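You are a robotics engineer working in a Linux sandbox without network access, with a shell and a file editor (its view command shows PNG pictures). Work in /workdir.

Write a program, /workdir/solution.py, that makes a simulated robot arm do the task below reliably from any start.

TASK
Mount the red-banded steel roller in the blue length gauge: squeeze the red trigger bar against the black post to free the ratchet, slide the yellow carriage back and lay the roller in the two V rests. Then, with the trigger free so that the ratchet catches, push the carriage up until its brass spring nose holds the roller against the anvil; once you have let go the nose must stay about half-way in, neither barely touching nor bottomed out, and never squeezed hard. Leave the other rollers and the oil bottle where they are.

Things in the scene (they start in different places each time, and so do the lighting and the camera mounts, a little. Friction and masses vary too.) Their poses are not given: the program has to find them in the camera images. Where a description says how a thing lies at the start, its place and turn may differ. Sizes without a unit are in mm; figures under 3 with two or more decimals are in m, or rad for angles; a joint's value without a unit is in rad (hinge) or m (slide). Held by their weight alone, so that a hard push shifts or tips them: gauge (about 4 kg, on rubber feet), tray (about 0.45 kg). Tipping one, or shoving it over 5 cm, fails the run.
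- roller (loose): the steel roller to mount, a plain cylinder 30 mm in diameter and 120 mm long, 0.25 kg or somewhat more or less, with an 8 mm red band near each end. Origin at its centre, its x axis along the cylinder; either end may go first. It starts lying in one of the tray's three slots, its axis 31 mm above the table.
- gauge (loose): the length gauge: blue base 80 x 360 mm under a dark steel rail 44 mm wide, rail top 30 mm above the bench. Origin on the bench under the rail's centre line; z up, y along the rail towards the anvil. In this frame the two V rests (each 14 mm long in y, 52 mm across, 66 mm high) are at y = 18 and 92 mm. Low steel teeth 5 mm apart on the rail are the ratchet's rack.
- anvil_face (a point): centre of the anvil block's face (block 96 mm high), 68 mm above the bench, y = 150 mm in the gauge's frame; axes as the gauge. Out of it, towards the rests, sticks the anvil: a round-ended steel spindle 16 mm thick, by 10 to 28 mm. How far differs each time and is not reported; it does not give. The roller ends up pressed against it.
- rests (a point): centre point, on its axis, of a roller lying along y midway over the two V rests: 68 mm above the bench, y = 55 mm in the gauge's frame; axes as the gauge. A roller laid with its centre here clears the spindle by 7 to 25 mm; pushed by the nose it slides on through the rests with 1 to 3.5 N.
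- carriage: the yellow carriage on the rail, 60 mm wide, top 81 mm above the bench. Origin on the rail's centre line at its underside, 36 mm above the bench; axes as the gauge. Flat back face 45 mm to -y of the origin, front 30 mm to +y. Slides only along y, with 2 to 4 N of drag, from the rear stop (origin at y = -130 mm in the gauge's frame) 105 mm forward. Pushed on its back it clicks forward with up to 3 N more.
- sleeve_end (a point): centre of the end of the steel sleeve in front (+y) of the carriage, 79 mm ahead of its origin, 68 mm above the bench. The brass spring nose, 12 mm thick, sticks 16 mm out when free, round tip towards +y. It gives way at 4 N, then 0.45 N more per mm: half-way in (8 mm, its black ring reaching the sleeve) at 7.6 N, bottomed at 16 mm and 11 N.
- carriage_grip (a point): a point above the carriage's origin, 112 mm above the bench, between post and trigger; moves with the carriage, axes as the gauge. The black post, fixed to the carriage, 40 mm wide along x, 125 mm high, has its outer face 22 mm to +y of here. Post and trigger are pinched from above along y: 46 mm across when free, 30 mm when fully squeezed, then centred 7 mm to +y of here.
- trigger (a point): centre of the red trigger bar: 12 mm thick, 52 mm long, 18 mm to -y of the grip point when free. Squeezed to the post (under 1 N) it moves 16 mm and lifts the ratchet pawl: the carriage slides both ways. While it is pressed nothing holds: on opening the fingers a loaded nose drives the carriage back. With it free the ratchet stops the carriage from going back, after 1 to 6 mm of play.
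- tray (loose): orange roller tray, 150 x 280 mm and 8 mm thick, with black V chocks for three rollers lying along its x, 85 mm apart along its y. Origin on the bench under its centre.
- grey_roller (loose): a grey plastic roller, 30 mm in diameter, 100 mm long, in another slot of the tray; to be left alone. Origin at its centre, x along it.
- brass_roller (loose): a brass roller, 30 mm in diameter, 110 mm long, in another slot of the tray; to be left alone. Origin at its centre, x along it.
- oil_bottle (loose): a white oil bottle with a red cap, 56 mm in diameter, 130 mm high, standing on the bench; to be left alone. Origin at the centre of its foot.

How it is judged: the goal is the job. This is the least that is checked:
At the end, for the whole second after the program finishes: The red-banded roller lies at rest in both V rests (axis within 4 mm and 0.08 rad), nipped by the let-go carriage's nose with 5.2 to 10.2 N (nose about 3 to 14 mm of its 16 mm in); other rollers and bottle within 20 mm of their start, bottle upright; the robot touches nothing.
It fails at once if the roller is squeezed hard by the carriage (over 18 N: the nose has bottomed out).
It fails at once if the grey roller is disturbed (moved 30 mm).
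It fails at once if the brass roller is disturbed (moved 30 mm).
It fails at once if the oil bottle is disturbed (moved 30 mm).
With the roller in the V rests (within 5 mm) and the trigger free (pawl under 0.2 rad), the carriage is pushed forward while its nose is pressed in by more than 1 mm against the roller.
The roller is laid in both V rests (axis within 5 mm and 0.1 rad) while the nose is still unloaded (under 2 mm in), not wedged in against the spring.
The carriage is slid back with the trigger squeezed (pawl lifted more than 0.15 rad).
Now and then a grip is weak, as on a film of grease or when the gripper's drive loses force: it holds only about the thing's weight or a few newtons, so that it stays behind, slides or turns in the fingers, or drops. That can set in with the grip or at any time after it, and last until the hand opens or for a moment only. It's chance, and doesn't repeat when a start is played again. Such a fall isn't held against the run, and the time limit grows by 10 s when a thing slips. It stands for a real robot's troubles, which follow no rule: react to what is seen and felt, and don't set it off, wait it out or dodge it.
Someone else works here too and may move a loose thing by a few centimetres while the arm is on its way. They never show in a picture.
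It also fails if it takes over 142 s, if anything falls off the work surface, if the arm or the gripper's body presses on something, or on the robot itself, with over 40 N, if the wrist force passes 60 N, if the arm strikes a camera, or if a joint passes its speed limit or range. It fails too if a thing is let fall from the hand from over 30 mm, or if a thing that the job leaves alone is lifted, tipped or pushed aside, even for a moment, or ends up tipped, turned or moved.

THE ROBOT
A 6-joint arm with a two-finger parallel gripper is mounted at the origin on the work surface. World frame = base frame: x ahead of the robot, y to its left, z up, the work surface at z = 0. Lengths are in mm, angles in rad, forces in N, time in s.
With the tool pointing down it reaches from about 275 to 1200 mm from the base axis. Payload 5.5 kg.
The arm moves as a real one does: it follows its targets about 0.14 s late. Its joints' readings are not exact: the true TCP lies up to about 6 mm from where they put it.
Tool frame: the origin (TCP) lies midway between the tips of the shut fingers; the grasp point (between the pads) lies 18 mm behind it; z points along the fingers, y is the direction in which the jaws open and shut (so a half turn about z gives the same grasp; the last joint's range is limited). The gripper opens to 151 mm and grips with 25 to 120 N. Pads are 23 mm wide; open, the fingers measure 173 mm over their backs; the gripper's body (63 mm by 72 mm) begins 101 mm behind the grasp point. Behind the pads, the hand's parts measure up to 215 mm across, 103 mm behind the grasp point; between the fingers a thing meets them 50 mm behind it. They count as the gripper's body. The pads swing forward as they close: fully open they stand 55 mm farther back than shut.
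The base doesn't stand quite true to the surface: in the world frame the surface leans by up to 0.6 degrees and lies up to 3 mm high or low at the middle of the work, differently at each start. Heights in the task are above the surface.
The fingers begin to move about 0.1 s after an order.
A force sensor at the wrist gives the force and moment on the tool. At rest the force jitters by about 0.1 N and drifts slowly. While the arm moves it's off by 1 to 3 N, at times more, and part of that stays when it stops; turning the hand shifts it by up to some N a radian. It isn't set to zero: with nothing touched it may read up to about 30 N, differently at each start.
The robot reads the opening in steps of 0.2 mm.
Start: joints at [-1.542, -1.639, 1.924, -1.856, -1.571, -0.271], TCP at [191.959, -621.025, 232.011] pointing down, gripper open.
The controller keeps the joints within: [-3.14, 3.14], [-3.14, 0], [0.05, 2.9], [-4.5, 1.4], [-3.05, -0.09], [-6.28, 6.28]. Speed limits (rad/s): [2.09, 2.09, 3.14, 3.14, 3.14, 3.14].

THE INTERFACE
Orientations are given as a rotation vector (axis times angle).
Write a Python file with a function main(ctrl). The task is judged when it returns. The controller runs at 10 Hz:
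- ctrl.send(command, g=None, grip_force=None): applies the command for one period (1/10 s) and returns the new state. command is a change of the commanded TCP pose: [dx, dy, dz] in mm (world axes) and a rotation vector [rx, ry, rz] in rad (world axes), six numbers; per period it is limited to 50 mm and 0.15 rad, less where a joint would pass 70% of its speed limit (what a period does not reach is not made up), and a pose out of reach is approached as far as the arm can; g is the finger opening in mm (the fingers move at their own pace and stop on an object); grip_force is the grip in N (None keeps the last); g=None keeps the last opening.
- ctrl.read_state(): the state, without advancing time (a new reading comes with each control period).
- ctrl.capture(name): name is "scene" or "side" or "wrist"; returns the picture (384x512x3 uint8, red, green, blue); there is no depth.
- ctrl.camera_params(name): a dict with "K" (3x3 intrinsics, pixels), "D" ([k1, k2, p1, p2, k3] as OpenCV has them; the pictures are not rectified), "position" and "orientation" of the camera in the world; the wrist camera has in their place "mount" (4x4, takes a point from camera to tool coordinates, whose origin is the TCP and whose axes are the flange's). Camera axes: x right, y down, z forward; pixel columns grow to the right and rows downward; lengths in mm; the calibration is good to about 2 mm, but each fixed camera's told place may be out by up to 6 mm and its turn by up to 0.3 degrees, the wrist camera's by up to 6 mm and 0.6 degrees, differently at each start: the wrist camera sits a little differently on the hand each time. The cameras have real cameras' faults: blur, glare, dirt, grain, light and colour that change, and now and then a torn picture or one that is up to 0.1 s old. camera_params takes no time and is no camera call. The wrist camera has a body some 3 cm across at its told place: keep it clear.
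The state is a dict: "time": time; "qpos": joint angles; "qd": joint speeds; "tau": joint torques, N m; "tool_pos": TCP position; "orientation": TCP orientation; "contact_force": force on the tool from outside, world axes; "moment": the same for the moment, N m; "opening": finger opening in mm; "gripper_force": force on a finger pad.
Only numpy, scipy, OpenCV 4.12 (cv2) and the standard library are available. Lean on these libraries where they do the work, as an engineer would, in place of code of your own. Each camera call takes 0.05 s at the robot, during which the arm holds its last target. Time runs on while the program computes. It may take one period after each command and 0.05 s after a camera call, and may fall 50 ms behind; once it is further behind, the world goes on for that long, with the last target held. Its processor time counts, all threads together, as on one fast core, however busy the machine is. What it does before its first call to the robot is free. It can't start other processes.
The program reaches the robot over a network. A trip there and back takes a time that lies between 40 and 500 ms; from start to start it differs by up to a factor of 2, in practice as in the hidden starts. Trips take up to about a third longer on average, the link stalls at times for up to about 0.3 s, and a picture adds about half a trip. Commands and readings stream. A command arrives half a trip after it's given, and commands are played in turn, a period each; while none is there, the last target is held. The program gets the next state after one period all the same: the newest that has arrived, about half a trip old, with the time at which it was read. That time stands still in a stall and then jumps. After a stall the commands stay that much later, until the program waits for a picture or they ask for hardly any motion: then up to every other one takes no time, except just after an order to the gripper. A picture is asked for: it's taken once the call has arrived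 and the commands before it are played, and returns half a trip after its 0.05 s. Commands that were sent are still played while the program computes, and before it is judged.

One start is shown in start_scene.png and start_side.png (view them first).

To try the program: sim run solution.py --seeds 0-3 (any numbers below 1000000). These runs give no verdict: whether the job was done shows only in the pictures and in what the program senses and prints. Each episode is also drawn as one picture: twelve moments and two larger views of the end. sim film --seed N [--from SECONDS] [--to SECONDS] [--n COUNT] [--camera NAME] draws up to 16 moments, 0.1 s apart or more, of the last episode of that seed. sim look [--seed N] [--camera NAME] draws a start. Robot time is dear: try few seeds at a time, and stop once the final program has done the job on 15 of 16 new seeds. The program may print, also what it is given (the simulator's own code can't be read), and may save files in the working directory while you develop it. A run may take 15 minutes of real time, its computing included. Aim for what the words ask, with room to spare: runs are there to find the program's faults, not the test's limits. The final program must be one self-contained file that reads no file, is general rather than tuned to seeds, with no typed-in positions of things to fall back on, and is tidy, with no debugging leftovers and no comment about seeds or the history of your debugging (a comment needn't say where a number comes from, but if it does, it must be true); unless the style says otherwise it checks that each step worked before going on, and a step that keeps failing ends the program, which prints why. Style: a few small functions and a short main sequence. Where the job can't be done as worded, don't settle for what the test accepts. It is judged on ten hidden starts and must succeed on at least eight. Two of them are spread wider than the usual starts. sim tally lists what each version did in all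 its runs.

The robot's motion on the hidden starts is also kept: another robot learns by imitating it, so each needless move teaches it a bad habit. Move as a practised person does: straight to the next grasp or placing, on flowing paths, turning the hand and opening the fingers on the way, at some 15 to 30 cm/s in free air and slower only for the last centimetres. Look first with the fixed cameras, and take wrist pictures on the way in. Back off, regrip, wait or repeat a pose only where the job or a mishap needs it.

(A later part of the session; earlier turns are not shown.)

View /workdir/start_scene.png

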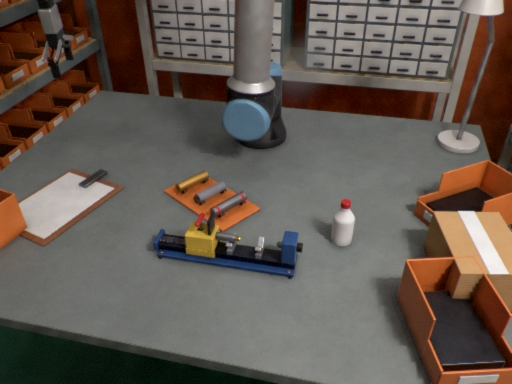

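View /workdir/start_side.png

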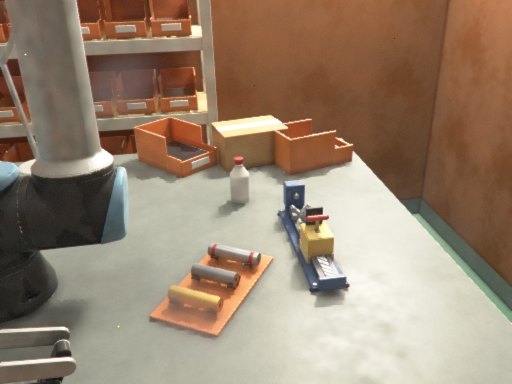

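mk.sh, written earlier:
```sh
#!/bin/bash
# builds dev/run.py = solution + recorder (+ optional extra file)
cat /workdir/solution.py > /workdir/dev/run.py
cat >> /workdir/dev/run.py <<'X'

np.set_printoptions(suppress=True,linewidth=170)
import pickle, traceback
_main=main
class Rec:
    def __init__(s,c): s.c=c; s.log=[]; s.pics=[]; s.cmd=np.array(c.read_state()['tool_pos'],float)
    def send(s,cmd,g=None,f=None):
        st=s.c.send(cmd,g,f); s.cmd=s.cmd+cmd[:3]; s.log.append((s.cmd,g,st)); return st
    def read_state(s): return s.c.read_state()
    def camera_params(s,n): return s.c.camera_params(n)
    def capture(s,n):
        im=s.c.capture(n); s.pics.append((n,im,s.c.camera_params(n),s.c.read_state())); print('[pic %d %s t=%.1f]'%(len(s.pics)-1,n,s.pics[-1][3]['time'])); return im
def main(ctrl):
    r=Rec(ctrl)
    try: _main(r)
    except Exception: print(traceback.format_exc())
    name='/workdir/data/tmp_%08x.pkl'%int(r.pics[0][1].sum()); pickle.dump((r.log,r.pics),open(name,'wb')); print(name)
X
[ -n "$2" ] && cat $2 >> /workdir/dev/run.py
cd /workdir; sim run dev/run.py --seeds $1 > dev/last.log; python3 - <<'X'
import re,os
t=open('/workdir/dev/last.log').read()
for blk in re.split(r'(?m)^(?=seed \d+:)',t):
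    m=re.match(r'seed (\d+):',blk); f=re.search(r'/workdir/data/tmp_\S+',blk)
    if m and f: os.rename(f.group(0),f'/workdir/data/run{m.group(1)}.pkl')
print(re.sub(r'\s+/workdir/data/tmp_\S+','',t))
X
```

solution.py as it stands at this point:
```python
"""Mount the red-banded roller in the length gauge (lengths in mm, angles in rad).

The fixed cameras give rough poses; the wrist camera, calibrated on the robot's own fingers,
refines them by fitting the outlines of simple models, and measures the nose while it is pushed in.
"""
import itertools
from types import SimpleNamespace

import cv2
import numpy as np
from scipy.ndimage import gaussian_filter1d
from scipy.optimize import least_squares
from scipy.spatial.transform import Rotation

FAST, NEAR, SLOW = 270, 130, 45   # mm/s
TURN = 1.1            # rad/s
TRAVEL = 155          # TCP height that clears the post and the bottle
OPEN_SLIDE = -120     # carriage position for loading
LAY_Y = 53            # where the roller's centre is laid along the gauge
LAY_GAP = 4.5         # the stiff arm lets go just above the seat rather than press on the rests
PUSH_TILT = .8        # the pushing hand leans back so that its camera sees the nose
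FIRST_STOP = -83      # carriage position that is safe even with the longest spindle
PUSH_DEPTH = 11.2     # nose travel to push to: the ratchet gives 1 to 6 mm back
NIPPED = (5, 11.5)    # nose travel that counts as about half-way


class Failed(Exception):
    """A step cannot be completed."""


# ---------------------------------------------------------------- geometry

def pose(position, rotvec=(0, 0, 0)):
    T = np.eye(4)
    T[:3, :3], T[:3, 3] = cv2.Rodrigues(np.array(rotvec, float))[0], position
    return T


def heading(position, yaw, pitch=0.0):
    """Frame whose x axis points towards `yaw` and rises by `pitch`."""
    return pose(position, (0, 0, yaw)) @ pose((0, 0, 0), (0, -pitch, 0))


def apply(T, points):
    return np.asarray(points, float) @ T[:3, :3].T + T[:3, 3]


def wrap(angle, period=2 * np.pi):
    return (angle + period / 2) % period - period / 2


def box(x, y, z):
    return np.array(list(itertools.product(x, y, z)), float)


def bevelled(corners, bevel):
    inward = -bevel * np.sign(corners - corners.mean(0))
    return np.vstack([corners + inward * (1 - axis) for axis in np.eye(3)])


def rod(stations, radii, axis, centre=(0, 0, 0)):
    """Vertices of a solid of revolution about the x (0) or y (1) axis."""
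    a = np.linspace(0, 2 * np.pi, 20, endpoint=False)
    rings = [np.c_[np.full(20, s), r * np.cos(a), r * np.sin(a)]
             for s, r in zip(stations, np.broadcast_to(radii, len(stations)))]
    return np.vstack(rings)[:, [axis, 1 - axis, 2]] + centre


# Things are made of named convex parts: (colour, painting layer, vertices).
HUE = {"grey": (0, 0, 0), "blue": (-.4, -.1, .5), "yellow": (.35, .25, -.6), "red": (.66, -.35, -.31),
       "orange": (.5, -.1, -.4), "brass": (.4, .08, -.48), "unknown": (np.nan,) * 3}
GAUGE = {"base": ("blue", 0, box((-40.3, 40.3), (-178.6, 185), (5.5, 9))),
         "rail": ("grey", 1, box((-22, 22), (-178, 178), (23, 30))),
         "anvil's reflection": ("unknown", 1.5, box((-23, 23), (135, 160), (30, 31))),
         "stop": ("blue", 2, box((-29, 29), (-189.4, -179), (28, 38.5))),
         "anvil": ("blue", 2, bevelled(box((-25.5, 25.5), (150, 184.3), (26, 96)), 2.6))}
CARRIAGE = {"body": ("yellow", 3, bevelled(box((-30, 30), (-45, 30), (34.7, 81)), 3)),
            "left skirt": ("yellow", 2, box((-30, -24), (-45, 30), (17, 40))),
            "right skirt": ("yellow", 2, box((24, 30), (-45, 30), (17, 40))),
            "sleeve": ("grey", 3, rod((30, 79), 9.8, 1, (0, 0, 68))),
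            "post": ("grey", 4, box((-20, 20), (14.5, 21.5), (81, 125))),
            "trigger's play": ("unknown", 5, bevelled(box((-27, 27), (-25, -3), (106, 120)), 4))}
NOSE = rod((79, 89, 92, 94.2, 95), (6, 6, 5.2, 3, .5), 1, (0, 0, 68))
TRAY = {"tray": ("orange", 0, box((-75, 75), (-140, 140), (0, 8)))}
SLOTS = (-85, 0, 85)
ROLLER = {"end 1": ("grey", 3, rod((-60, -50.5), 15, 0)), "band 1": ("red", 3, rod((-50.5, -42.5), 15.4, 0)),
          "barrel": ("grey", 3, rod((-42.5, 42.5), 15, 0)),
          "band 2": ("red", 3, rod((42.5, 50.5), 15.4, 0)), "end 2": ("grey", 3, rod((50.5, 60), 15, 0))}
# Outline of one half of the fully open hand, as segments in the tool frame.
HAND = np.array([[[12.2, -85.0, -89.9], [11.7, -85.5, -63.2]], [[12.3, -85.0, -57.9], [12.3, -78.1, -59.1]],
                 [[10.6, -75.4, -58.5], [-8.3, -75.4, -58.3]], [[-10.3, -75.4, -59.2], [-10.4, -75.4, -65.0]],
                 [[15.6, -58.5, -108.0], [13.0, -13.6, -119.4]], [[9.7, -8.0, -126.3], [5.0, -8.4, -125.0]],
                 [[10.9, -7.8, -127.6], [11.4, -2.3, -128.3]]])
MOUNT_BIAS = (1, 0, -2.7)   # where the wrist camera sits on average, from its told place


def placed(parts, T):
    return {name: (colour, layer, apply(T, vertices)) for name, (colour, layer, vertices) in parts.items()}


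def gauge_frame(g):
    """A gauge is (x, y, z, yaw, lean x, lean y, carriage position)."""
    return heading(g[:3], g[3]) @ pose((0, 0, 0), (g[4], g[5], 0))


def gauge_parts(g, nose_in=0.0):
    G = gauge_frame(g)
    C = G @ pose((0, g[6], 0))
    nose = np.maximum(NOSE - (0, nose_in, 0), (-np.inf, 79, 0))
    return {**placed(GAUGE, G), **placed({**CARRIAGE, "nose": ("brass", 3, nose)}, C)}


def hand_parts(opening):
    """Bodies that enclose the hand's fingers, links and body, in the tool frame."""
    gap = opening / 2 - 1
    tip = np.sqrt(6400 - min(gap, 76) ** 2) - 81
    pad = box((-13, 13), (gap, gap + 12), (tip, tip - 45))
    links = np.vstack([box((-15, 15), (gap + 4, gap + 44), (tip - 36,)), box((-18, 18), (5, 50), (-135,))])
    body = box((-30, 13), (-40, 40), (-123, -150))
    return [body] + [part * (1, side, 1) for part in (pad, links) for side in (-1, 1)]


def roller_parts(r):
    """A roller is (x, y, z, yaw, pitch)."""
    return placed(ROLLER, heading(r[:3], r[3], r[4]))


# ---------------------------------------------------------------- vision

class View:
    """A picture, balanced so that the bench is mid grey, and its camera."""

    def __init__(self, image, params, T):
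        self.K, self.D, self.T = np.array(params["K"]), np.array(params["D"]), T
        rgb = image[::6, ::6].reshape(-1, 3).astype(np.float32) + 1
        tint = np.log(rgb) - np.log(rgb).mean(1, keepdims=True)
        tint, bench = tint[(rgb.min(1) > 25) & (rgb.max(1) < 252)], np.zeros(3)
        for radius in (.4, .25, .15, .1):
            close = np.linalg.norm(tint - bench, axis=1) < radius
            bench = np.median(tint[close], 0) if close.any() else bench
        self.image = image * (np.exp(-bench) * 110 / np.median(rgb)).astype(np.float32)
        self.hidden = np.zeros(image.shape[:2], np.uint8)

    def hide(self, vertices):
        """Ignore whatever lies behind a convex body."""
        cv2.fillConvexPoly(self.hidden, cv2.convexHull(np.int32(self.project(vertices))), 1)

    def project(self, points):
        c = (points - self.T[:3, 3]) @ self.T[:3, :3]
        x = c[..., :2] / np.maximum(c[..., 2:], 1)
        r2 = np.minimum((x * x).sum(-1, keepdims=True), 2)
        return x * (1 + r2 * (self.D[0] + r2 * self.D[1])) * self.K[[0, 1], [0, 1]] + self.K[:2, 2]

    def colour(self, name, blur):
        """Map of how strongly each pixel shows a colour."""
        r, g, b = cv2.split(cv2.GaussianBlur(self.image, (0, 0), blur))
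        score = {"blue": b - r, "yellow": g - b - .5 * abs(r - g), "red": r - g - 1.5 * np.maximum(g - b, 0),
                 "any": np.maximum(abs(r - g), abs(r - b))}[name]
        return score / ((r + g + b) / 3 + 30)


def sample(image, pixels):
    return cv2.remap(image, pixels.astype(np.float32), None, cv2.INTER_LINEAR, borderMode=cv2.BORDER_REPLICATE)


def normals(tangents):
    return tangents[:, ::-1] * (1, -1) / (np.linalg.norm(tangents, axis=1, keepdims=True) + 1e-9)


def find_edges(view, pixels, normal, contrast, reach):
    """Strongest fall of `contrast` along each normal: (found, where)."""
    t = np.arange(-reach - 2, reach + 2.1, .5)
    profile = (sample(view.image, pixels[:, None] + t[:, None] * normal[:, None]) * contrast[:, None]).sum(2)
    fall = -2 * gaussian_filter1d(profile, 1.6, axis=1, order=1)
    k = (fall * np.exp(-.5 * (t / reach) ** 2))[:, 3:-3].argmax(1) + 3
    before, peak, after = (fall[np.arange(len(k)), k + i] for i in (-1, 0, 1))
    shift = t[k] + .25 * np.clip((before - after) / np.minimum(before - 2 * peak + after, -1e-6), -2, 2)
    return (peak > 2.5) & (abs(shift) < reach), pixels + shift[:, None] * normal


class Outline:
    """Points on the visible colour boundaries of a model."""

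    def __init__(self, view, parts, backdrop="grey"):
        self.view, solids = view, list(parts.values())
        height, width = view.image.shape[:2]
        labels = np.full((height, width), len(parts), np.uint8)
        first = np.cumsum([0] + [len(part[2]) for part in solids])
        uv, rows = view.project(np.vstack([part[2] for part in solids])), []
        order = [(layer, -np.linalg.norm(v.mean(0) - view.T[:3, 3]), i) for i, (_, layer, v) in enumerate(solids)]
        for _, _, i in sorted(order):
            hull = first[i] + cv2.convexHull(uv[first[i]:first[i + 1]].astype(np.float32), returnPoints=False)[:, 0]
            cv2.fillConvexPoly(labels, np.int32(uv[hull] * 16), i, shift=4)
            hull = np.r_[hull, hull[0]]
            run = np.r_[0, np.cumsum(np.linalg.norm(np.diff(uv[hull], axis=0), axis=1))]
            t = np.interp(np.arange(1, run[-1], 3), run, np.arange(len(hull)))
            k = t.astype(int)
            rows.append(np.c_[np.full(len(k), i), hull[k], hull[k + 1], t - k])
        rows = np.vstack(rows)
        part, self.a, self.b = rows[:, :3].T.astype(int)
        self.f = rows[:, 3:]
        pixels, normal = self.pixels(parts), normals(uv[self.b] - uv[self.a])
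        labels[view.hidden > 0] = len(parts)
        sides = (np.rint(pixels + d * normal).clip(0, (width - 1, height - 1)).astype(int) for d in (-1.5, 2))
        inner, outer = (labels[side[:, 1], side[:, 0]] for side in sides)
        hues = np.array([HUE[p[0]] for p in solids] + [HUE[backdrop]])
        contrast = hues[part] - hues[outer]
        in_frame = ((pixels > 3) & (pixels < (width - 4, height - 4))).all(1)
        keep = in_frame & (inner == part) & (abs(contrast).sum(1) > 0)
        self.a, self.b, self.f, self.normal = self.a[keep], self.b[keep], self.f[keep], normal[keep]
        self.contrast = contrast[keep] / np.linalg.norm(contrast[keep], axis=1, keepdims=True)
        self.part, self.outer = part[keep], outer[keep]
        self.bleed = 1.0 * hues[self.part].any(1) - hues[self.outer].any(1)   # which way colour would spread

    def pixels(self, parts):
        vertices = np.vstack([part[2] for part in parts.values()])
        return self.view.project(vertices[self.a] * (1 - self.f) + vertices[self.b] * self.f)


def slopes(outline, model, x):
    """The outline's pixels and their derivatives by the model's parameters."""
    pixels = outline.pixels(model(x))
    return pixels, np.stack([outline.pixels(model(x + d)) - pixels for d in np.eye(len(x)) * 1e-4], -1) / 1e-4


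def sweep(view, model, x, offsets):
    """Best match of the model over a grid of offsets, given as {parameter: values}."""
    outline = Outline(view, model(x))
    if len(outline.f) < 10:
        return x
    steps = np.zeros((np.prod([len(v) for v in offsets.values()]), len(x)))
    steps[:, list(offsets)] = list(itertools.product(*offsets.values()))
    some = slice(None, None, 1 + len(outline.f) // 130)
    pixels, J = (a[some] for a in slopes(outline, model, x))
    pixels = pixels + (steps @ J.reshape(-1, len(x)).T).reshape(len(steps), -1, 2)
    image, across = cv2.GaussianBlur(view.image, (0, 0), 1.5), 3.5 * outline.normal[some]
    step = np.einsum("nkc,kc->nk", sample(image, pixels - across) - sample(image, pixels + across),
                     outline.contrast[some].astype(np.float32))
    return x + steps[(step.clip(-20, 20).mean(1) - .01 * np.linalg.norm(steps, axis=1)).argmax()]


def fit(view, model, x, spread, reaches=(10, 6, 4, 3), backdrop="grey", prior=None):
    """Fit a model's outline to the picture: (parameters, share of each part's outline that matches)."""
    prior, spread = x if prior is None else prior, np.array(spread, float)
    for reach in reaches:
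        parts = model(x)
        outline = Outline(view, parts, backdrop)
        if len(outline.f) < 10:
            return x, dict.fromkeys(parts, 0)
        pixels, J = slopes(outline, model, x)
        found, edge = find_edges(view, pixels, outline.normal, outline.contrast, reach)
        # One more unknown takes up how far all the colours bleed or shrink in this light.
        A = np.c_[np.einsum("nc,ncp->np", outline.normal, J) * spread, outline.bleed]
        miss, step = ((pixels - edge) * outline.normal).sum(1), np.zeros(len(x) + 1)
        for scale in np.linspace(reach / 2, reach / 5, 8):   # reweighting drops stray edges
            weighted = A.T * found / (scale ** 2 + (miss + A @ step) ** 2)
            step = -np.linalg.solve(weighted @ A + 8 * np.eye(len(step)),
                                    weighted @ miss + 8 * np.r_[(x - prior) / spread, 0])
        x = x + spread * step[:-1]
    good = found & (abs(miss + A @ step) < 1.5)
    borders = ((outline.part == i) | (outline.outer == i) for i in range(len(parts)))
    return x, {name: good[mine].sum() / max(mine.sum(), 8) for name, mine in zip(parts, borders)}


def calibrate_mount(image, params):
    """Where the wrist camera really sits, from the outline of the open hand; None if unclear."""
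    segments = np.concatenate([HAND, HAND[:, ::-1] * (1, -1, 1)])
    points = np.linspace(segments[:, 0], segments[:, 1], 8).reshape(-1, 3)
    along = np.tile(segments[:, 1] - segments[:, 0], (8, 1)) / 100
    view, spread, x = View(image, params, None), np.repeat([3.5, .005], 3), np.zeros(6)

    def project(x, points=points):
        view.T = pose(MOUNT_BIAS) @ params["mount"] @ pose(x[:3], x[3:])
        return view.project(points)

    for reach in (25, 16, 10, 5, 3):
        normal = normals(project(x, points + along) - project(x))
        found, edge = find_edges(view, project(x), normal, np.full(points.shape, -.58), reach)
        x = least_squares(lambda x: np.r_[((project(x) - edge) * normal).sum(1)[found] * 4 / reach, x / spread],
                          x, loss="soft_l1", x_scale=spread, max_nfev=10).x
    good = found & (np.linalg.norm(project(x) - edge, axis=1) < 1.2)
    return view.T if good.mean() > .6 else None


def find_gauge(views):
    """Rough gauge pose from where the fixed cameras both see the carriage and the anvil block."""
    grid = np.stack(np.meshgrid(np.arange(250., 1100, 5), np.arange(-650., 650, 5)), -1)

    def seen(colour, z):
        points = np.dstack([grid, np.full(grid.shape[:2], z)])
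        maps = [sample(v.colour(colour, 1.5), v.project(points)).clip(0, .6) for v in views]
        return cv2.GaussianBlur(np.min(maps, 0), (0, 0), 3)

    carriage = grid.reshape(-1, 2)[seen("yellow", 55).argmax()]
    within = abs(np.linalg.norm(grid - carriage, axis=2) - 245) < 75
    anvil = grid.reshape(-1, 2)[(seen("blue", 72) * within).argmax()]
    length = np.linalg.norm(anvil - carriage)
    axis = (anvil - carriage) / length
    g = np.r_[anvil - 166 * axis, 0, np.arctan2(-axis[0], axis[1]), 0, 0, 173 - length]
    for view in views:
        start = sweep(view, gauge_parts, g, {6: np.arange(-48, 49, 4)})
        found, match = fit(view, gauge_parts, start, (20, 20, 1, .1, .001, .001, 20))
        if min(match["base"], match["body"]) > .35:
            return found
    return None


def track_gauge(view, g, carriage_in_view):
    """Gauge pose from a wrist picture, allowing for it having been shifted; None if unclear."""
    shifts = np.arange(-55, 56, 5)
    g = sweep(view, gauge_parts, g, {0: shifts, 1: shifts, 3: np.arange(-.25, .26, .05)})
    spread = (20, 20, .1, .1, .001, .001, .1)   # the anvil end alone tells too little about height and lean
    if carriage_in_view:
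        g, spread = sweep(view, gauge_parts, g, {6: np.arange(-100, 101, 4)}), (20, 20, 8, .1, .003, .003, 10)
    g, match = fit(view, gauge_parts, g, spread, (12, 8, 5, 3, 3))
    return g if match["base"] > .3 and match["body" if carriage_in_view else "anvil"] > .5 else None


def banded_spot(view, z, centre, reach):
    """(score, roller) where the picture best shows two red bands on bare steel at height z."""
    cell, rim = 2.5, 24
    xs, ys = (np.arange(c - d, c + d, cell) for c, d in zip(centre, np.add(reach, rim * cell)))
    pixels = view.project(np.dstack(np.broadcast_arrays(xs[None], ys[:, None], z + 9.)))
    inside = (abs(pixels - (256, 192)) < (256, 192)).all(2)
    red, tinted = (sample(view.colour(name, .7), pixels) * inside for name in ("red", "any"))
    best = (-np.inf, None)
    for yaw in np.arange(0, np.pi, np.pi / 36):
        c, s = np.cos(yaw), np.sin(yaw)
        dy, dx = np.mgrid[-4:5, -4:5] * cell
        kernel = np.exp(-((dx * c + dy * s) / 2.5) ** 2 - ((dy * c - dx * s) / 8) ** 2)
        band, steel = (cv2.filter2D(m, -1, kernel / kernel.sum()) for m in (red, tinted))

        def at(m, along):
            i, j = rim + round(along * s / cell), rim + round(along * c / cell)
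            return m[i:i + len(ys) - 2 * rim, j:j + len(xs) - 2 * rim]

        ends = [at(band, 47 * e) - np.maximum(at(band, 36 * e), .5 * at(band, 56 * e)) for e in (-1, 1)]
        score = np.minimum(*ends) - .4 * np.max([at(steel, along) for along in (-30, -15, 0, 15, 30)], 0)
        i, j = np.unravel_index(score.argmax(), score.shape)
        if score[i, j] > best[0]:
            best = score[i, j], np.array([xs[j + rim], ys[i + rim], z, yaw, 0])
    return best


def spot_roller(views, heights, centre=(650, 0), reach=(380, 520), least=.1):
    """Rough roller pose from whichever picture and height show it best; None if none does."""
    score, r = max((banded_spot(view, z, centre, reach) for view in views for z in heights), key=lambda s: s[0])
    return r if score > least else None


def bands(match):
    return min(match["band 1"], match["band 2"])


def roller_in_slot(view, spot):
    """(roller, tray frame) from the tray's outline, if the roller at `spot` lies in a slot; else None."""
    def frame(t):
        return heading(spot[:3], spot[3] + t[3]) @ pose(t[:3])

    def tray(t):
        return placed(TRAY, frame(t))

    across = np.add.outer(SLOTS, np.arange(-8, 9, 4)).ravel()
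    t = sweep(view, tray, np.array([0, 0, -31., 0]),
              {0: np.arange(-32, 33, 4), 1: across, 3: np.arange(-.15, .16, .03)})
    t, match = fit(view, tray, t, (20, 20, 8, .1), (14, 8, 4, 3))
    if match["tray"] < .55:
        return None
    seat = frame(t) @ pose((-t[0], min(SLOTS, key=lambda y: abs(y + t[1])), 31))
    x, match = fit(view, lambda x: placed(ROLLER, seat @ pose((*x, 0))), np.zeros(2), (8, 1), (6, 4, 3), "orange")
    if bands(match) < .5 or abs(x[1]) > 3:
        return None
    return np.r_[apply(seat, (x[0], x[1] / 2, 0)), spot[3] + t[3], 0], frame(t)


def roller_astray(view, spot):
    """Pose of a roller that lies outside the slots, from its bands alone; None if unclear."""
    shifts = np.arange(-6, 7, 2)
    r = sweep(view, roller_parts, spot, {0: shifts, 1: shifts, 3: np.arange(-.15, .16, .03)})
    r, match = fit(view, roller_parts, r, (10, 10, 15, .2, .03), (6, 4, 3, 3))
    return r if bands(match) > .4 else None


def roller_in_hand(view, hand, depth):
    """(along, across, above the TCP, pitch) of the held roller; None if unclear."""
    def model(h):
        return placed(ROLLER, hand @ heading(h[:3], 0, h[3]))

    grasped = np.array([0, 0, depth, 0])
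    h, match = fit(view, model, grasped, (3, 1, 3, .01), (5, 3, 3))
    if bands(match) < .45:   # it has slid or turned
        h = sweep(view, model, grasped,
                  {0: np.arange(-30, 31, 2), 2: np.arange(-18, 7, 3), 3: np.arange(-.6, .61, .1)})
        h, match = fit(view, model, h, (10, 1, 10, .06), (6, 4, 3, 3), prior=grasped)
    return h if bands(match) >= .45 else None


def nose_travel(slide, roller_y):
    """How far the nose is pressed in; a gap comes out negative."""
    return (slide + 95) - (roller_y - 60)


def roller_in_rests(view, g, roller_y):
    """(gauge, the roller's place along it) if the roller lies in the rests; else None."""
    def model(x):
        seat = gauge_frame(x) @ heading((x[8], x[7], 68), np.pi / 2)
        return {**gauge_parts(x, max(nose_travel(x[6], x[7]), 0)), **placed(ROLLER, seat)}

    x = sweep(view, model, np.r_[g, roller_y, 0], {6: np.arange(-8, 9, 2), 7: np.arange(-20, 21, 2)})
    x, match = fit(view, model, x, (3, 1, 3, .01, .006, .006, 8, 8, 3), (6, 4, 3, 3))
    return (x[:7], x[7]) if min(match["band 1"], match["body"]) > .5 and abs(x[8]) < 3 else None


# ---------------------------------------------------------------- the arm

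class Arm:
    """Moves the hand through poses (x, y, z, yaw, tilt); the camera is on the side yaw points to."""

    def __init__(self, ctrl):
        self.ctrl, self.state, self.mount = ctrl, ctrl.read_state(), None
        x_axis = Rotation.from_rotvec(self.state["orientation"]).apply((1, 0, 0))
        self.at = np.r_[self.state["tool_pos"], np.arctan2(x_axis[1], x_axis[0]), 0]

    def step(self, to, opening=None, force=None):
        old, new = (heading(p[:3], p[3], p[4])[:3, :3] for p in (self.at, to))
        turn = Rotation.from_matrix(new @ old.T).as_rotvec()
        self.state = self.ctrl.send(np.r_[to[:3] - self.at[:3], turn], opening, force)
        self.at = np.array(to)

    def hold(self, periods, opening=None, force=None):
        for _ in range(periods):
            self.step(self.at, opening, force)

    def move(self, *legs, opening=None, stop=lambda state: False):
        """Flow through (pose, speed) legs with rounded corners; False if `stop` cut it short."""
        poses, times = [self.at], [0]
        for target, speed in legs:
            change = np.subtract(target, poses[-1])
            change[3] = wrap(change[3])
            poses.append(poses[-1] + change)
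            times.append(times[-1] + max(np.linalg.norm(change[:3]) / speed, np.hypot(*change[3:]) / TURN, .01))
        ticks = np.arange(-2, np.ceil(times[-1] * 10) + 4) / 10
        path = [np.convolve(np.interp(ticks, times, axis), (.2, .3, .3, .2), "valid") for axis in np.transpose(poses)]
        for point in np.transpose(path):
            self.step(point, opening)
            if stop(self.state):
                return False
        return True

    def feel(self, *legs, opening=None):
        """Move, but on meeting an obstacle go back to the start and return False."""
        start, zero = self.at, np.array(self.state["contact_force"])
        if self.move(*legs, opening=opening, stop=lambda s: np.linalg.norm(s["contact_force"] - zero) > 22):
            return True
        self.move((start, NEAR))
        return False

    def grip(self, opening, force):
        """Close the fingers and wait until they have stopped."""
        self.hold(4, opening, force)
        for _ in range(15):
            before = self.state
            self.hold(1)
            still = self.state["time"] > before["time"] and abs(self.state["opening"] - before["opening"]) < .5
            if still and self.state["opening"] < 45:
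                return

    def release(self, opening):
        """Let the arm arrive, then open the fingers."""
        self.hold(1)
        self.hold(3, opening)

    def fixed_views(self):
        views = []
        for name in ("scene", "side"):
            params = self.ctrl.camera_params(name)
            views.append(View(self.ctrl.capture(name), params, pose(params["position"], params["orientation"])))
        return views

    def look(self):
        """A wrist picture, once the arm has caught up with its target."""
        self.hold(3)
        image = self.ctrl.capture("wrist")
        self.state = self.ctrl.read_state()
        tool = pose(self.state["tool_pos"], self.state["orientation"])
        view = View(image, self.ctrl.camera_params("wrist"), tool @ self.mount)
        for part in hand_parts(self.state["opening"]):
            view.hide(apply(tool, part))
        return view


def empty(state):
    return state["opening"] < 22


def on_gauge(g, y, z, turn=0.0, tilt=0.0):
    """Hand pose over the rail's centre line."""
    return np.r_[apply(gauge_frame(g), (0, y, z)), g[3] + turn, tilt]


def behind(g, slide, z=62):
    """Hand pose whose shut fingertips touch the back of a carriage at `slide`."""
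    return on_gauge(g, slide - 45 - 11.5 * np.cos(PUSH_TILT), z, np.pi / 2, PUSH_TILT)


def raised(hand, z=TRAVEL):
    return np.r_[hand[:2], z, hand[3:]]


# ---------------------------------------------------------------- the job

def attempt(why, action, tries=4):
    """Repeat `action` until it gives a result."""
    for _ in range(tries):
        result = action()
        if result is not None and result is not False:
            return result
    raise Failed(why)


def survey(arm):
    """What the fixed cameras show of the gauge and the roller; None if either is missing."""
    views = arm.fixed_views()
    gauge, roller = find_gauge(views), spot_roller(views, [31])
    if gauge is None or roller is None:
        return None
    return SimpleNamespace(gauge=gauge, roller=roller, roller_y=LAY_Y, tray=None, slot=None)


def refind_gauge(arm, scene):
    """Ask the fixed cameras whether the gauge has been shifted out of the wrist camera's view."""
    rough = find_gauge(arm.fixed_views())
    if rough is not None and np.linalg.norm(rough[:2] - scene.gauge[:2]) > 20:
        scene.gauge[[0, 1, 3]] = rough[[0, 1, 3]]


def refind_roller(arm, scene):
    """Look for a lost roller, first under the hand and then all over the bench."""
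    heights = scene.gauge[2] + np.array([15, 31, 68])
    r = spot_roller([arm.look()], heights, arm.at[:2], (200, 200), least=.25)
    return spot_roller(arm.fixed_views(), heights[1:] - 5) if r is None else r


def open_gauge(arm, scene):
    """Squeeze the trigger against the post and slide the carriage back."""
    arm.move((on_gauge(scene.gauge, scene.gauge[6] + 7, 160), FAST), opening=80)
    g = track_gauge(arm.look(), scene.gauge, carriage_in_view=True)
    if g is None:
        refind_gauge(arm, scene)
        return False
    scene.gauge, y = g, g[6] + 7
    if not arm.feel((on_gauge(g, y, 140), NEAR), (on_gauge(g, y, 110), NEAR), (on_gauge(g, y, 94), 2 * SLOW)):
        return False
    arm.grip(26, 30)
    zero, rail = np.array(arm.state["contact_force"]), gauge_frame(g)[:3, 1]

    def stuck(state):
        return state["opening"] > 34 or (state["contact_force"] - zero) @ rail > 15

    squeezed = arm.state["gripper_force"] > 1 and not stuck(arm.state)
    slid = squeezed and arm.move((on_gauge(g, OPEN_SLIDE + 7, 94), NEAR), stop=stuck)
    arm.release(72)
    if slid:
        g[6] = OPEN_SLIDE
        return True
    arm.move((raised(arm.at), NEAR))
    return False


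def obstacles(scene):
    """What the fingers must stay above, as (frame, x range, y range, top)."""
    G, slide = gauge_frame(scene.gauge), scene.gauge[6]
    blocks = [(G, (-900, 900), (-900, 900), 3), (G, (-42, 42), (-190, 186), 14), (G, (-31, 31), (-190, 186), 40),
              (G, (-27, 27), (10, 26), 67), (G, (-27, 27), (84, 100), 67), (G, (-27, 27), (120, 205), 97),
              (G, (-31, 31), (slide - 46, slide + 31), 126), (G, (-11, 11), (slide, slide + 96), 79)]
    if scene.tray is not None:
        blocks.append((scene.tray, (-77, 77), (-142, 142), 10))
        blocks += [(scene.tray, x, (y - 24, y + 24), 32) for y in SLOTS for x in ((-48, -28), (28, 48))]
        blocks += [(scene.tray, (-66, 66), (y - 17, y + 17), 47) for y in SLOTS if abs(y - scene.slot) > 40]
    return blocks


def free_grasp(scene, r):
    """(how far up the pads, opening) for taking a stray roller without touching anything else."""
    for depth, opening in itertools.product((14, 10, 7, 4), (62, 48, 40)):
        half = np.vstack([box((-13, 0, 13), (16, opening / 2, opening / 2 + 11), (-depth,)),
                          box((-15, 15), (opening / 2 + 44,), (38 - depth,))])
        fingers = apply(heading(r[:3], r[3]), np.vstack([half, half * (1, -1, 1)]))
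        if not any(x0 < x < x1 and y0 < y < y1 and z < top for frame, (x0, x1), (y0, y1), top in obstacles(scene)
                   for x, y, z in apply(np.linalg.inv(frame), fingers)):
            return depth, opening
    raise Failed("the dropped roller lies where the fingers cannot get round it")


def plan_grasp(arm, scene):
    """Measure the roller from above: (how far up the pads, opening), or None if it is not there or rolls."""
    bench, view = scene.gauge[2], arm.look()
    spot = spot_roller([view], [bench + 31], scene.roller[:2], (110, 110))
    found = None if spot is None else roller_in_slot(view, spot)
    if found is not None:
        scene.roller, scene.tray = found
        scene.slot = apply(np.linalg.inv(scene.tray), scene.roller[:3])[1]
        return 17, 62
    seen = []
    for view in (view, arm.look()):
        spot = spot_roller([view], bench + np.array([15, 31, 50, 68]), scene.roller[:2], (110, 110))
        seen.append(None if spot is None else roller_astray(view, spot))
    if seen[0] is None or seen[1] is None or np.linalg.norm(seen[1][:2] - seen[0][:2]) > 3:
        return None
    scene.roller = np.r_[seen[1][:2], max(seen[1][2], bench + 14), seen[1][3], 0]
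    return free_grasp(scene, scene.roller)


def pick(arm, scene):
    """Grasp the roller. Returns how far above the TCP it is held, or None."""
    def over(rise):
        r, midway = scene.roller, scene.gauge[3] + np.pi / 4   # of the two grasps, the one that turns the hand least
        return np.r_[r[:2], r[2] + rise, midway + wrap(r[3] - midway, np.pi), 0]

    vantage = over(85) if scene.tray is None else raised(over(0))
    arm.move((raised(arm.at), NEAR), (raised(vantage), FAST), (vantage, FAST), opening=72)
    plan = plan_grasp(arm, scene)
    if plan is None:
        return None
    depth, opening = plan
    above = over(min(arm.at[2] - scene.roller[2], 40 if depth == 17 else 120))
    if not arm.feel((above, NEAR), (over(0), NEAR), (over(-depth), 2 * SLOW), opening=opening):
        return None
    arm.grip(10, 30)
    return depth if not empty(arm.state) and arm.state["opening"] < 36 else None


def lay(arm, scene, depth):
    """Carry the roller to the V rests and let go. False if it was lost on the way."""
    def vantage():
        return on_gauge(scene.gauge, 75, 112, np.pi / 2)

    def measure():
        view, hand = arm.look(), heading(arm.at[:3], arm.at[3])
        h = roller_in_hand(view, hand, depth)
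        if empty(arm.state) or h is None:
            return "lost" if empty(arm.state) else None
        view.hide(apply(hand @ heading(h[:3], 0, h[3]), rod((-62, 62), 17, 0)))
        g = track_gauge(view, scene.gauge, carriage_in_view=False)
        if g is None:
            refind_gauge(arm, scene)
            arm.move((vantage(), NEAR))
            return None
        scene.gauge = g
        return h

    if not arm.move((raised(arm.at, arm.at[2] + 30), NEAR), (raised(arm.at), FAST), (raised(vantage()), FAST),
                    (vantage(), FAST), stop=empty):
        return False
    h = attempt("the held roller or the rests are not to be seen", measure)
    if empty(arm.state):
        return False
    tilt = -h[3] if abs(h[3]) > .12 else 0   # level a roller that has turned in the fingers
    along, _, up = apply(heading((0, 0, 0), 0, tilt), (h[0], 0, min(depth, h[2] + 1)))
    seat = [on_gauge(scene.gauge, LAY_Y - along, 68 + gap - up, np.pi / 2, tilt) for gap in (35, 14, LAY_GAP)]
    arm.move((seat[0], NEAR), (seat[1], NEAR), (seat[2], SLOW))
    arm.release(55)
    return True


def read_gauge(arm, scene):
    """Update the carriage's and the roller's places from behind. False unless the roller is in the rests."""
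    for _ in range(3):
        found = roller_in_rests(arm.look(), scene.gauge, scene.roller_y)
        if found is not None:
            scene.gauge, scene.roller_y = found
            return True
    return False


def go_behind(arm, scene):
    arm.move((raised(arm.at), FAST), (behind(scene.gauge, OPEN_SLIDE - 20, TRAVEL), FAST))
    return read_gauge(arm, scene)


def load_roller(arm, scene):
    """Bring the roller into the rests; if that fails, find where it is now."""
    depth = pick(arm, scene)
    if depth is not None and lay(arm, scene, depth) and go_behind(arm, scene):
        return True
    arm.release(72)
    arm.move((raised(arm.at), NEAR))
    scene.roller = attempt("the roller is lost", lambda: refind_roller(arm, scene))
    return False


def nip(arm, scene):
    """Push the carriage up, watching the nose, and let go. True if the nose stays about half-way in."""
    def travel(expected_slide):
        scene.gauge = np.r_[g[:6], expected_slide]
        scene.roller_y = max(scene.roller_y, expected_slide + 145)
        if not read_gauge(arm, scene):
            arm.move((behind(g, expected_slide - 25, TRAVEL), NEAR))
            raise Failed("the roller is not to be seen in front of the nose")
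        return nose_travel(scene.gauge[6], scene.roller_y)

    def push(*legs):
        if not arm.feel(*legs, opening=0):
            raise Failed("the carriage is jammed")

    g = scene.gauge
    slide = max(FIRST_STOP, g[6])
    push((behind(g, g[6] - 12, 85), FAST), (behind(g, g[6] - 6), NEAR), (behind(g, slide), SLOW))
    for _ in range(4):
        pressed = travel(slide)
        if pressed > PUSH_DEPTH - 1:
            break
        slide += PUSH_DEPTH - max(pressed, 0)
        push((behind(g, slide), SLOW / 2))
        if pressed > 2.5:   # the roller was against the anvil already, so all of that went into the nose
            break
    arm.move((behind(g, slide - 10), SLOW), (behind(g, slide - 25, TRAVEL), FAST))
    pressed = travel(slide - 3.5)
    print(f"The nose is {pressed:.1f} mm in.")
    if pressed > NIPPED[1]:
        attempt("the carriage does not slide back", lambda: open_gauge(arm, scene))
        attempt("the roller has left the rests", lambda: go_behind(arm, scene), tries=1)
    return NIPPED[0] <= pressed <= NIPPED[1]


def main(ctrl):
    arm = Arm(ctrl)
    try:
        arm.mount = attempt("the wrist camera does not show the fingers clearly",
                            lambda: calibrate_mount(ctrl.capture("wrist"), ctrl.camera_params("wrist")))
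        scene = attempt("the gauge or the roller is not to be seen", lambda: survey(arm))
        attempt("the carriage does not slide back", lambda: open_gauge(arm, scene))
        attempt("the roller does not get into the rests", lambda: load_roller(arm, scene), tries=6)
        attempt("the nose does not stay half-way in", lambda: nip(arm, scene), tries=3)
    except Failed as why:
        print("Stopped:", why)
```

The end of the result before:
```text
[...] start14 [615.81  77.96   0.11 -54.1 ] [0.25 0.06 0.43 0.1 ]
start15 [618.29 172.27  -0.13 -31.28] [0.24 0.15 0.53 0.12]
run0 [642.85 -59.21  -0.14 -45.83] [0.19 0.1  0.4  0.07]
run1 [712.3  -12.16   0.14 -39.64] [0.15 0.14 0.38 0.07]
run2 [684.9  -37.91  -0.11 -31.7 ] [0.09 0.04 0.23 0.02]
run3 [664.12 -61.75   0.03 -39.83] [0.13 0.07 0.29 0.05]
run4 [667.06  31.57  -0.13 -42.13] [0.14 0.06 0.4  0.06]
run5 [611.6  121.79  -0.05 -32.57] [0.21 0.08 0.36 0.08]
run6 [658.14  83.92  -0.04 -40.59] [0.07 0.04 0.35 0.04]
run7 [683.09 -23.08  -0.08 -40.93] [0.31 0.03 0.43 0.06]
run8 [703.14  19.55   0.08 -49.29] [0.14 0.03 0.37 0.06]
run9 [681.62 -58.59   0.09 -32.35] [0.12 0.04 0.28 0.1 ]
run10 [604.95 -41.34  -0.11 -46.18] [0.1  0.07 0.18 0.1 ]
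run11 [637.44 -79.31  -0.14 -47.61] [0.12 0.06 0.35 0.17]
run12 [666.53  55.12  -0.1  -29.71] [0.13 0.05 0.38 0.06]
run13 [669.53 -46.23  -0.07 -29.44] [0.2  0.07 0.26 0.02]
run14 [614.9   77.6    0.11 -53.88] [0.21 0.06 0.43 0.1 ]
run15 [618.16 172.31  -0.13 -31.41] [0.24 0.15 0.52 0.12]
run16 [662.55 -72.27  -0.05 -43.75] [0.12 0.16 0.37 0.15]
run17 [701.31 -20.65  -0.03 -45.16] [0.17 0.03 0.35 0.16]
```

```bash
cd /workdir; python3 - <<'E'
s=open('solution.py').read()
s=s.replace('''    vantage = over(85) if scene.tray is None else raised(over(0))
    arm.move((raised(arm.at), NEAR), (raised(vantage), FAST), (vantage, FAST), opening=72)
''','''    arm.move((raised(arm.at), NEAR), (raised(over(0)), FAST), opening=72)
''').replace('''    above = over(min(arm.at[2] - scene.roller[2], 40 if depth == 17 else 120))
    if not arm.feel((above, NEAR), (over(0), NEAR), (over(-depth), 2 * SLOW), opening=opening):
''','''    if not arm.feel((raised(over(0), TRAVEL - 20), FAST), (over(45), FAST), (over(5), NEAR), (over(-depth), 2 * SLOW),
                    opening=opening):
''')
a=s.index("def lay(arm"); b=s.index("    tilt = -h[3]")
s=s[:a]+'''def over_rests(g):
    """Where the wrist camera sees the held roller and the anvil block together."""
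    return on_gauge(g, 75, 112, np.pi / 2)


def sight_rests(arm, scene, depth):
    """Update the gauge and return how the roller sits in the hand; None if either is unclear."""
    view, hand = arm.look(), heading(arm.at[:3], arm.at[3])
    h = roller_in_hand(view, hand, depth)
    if h is None:
        return None
    view.hide(apply(hand @ heading(h[:3], 0, h[3]), rod((-62, 62), 17, 0)))
    g = track_gauge(view, scene.gauge, carriage_in_view=False)
    if g is None:
        refind_gauge(arm, scene)
        arm.move((over_rests(scene.gauge), NEAR))
        return None
    scene.gauge = g
    return h


def lay(arm, scene, depth):
    """Carry the roller to the V rests and let go. False if it was lost on the way."""
    over = over_rests(scene.gauge)
    arm.move((raised(arm.at, arm.at[2] + 30), NEAR), (raised(arm.at), FAST), (raised(over), FAST), (over, FAST),
             stop=empty)
    h = attempt("the held roller or the rests are not to be seen",
                lambda: empty(arm.state) or sight_rests(arm, scene, depth))
    if empty(arm.state):
        return False
'''+s[b:]
s=s.replace("    return NIPPED[0] <= pressed <= NIPPED[1]","    return bool(NIPPED[0] <= pressed <= NIPPED[1])")
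s=s.replace('''def go_behind(arm, scene):
''','''def go_behind(arm, scene):
    """Lift the hand over the opened carriage and check from there that the roller is in the rests."""
''')
open('solution.py','w').write(s)
E
cat > dev/x_drop.py <<'E'
_lay=lay; _n=[0]
def lay(arm,scene,depth):
    if _n[0]: return _lay(arm,scene,depth)
    _n[0]=1; g=scene.gauge; side=1
    p={'bench':on_gauge(g,0,g[2]*0+5,0.9)+[130,0,0,0,0],
       'beside':on_gauge(g,40,5,np.pi/2)+[75,0,0,0,0],
       'rests':on_gauge(g,58,62,np.pi/2)+[6,0,0,0,0]}[CASE]
    arm.move((raised(arm.at),FAST),(raised(p),FAST),(raised(p,p[2]+30),FAST),(p,SLOW)); arm.release(45)
    arm.move((raised(p),FAST),(raised(p)+[-40,30,0,0,0],FAST)); print('INJECTED',p.round(1)); return False
E
(echo "CASE='bench'"; cat dev/x_drop.py) > dev/x1.py
(echo "CASE='beside'"; cat dev/x_drop.py) > dev/x2.py
(echo "CASE='rests'"; cat dev/x_drop.py; cat <<'E'
_nip=nip; _k=[0]
def nip(arm,scene):
    global PUSH_DEPTH,NIPPED
    NIPPED=[(5,6),(12,13),(5,11.5)][_k[0]]; _k[0]+=1
    return _nip(arm,scene)
E
) > dev/x3.py
f() { cut -c1-150 | grep -v -e drawn -e printed -e find_gauge; }
dev/mk.sh 17 dev/x1.py | f; dev/mk.sh 18 dev/x2.py | f; dev/mk.sh 19 dev/x3.py | f
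```

```text
seed 17: ran (43.25 s, 0.82 s of it while the program computed)
  peaks (forces smoothed over 0.04 s; joint_speed as a share of its limit): {'wrist_N': 14.39, 'joint_speed': 0.38}
    [pic 0 wrist t=0.5]
    [pic 1 scene t=1.3]
    [pic 2 side t=2.1]
    [pic 3 wrist t=6.7]
    track_gauge [699.573, -23.329, 0.988, -0.047, 0.0, -0.0, -44.705] base:0.49 anvil:0.54 body:0.81 post:0.76
    [pic 4 wrist t=12.9]
    roller_in_slot [2.715, 87.111, -27.074, 0.03] tray:0.97
    roller_in_slot [2.148, -0.726] band 1:0.50 band 2:0.52
    INJECTED [829.6 -23.3   6.    0.9   0. ]
    [pic 5 wrist t=22.0]
    [pic 6 wrist t=23.8]
    roller_in_slot [-32.046, 20.445, -30.16, -0.065] tray:0.07
    [pic 7 wrist t=24.9]
    roller_astray [829.029, -25.299, 15.358, 0.846, 0.001] band 1:0.96 band 2:0.96
    roller_astray [828.848, -25.165, 15.326, 0.845, 0.002] band 1:0.96 band 2:1.00
    [pic 8 wrist t=30.2]
    roller_in_hand [-1.019, 0.234, 11.429, -0.001] band 1:0.91 band 2:0.93
    track_gauge [702.259, -23.667, 0.988, -0.041, 0.0, -0.0, -120.0] base:0.74 anvil:0.93 body:0.00 post:0.00
    [pic 9 wrist t=34.3]
    roller_in_rests d=-22.3 [702.21, -24.018, -0.522, -0.046, -0.001, -0.004, -121.392, 55.938, -0.997] base:0.49 anvil:0.35 body:0.85 post:0.38 band 
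    [pic 10 wrist t=37.2]
    roller_in_rests d=-2.9 [700.991, -23.798, -1.596, -0.048, -0.001, -0.01, -82.018, 75.871, -0.67] base:0.54 anvil:0.00 body:1.00 post:0.58 band 1:0
    [pic 11 wrist t=39.1]
    roller_in_rests d=7.9 [700.884, -23.912, -1.815, -0.048, -0.002, -0.01, -70.7, 76.389, -0.817] base:0.55 anvil:0.00 body:1.00 post:0.74 band 1:0.8
    [pic 12 wrist t=41.6]
    roller_in_rests d=6.5 [702.173, -24.2, -1.471, -0.051, -0.001, -0.006, -74.216, 74.247, -1.549] base:0.48 anvil:0.58 body:0.94 post:0.52 band 1:0.
    The nose is 6.5 mm in.
1 run

seed 18: ran (67.86 s, 1.76 s of it while the program computed)
  peaks (forces smoothed over 0.04 s; joint_speed as a share of its limit): {'wrist_N': 14.71, 'joint_speed': 0.42}; upsets: ['gauge was moved 35 mm a
    [pic 0 wrist t=0.6]
    [pic 1 scene t=1.5]
    [pic 2 side t=2.3]
    [pic 3 wrist t=7.1]
    track_gauge [691.239, 74.9, 4.381, -0.124, 0.001, -0.002, -48.385] base:0.54 anvil:0.35 body:0.94 post:0.88
    [pic 4 wrist t=13.4]
    roller_in_slot [-2.645, -0.225, -30.279, -0.036] tray:0.96
    roller_in_slot [-1.14, -0.217] band 1:0.96 band 2:0.72
    INJECTED [771.2 114.6   9.4   1.4   0. ]
    [pic 5 wrist t=22.6]
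    [pic 6 wrist t=24.6]
    roller_in_slot [14.542, 7.835, -28.042, 0.002] tray:0.07
    [pic 7 wrist t=25.8]
    roller_astray [771.993, 113.741, 19.778, 1.445, 0.001] band 1:1.00 band 2:0.96
    roller_astray [771.681, 113.736, 19.479, 1.444, 0.001] band 1:1.00 band 2:1.00
    [pic 8 wrist t=30.6]
    [pic 9 wrist t=32.3]
    roller_in_slot [13.268, -96.391, -30.047, 0.153] tray:0.15
    [pic 10 wrist t=33.5]
    roller_astray [772.841, 113.547, 19.413, 1.439, 0.001] band 1:1.00 band 2:0.96
    roller_astray [772.574, 113.642, 19.579, 1.444, 0.0] band 1:1.00 band 2:1.00
    [pic 11 wrist t=38.6]
    [pic 12 wrist t=40.3]
    roller_in_slot [13.086, -95.125, -30.007, 0.144] tray:0.15
    [pic 13 wrist t=41.5]
    roller_astray [773.714, 113.561, 19.925, 1.441, 0.001] band 1:1.00 band 2:1.00
    roller_astray [773.665, 113.547, 19.81, 1.442, 0.001] band 1:1.00 band 2:1.00
    [pic 14 wrist t=46.5]
    [pic 15 wrist t=48.2]
    roller_in_slot [-30.961, 89.528, -34.35, -0.033] tray:0.15
    [pic 16 wrist t=49.5]
    roller_astray [774.583, 113.132, 18.981, 1.44, -0.002] band 1:1.00 band 2:1.00
    roller_astray [774.753, 113.374, 19.629, 1.445, -0.001] band 1:1.00 band 2:0.96
    [pic 17 wrist t=54.6]
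    roller_in_hand [-0.371, 0.048, 11.467, -0.001] band 1:0.95 band 2:0.98
    track_gauge [685.709, 77.468, 4.381, -0.114, 0.001, -0.002, -120.0] base:0.52 anvil:0.96 body:0.00 post:0.00
    [pic 18 wrist t=58.9]
    roller_in_rests d=-21.2 [685.286, 77.64, 2.267, -0.118, 0.002, -0.007, -122.309, 53.845, 0.104] base:0.71 anvil:0.26 body:0.90 post:0.71 band 1:0.
    [pic 19 wrist t=62.0]
    roller_in_rests d=0.8 [684.696, 77.774, 3.187, -0.118, 0.001, -0.01, -83.421, 70.742, 0.135] base:0.65 anvil:0.00 body:0.77 post:0.65 band 1:0.90 
    [pic 20 wrist t=64.0]
    roller_in_rests d=10.9 [684.763, 77.759, 3.054, -0.118, 0.002, -0.01, -73.08, 70.981, 0.062] base:0.63 anvil:0.00 body:0.82 post:0.57 band 1:0.97 
    [pic 21 wrist t=66.2]
    roller_in_rests d=5.9 [685.248, 77.745, 1.078, -0.117, 0.001, -0.012, -77.565, 71.537, -0.114] base:0.66 anvil:0.36 body:0.98 post:0.76 band 1:0.9
    The nose is 5.9 mm in.
1 run

seed 19: ran (61.46 s, 0.78 s of it while the program computed)
  peaks (forces smoothed over 0.04 s; joint_speed as a share of its limit): {'wrist_N': 15.97, 'joint_speed': 0.5}
    [pic 0 wrist t=0.7]
    [pic 1 scene t=1.5]
    [pic 2 side t=2.3]
    [pic 3 wrist t=7.1]
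    track_gauge [659.809, 66.489, 5.74, -0.132, 0.002, -0.003, -40.308] base:0.74 anvil:0.75 body:0.91 post:0.77
    [pic 4 wrist t=13.4]
    roller_in_slot [2.233, 83.744, -31.372, -0.024] tray:0.97
    roller_in_slot [0.92, -0.102] band 1:0.74 band 2:0.73
    INJECTED [673.2 123.9  67.8   1.4   0. ]
    [pic 5 wrist t=22.2]
    [pic 6 wrist t=24.1]
    roller_in_slot [1.361, 1.954, -30.945, 0.158] tray:0.14
    [pic 7 wrist t=25.2]
    roller_astray [666.368, 122.489, 70.744, 1.435, 0.001] band 1:0.93 band 2:0.97
    roller_astray [666.613, 122.528, 70.98, 1.44, 0.002] band 1:0.93 band 2:0.97
    [pic 8 wrist t=29.7]
    roller_in_hand [-0.018, 0.17, 14.909, 0.0] band 1:0.91 band 2:0.98
    track_gauge [659.178, 66.038, 5.741, -0.135, 0.002, -0.003, -120.0] base:0.98 anvil:0.96 body:0.00 post:0.00
    [pic 9 wrist t=34.0]
    roller_in_rests d=-16.7 [658.764, 65.512, 1.581, -0.136, 0.005, -0.008, -120.294, 51.446, -0.237] base:0.78 anvil:0.85 body:0.97 post:0.82 band 1:
    [pic 10 wrist t=37.0]
    roller_in_rests d=6.9 [658.626, 65.733, 0.934, -0.136, 0.005, -0.012, -84.454, 63.693, -0.031] base:0.78 anvil:0.00 body:0.98 post:0.93 band 1:0.9
    [pic 11 wrist t=39.6]
    roller_in_rests d=9.8 [658.891, 65.69, 0.562, -0.136, 0.004, -0.011, -83.364, 61.88, -0.296] base:0.75 anvil:0.85 body:0.97 post:0.90 band 1:0.95 
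    The nose is 9.8 mm in.
    [pic 12 wrist t=42.9]
    track_gauge [659.707, 66.672, 5.2, -0.134, 0.005, -0.011, -82.405] base:0.64 anvil:0.70 body:0.97 post:0.92
    [pic 13 wrist t=49.5]
    roller_in_rests d=-25.5 [658.939, 66.029, 1.069, -0.135, 0.007, -0.013, -120.507, 60.016, -0.095] base:0.71 anvil:0.71 body:0.98 post:0.86 band 1:
    [pic 14 wrist t=52.6]
    roller_in_rests d=7.5 [658.77, 66.088, 0.731, -0.135, 0.006, -0.015, -83.95, 63.505, 0.05] base:0.79 anvil:0.00 body:0.97 post:0.90 band 1:0.93 ba
    [pic 15 wrist t=55.3]
    roller_in_rests d=10.1 [659.107, 66.167, 0.089, -0.136, 0.007, -0.013, -82.652, 62.237, 0.058] base:0.74 anvil:0.78 body:1.00 post:0.86 band 1:0.9
    The nose is 10.1 mm in.
    [pic 16 wrist t=57.3]
    roller_in_rests d=9.2 [658.871, 66.241, 0.386, -0.135, 0.006, -0.016, -82.085, 63.728, -0.049] base:0.76 anvil:0.00 body:0.89 post:0.83 band 1:0.9
    [pic 17 wrist t=59.8]
    roller_in_rests d=9.6 [659.13, 66.357, -0.515, -0.136, 0.006, -0.014, -82.91, 62.494, -0.241] base:0.72 anvil:0.85 body:1.00 post:0.86 band 1:0.95
    The nose is 9.6 mm in.
1 run
```

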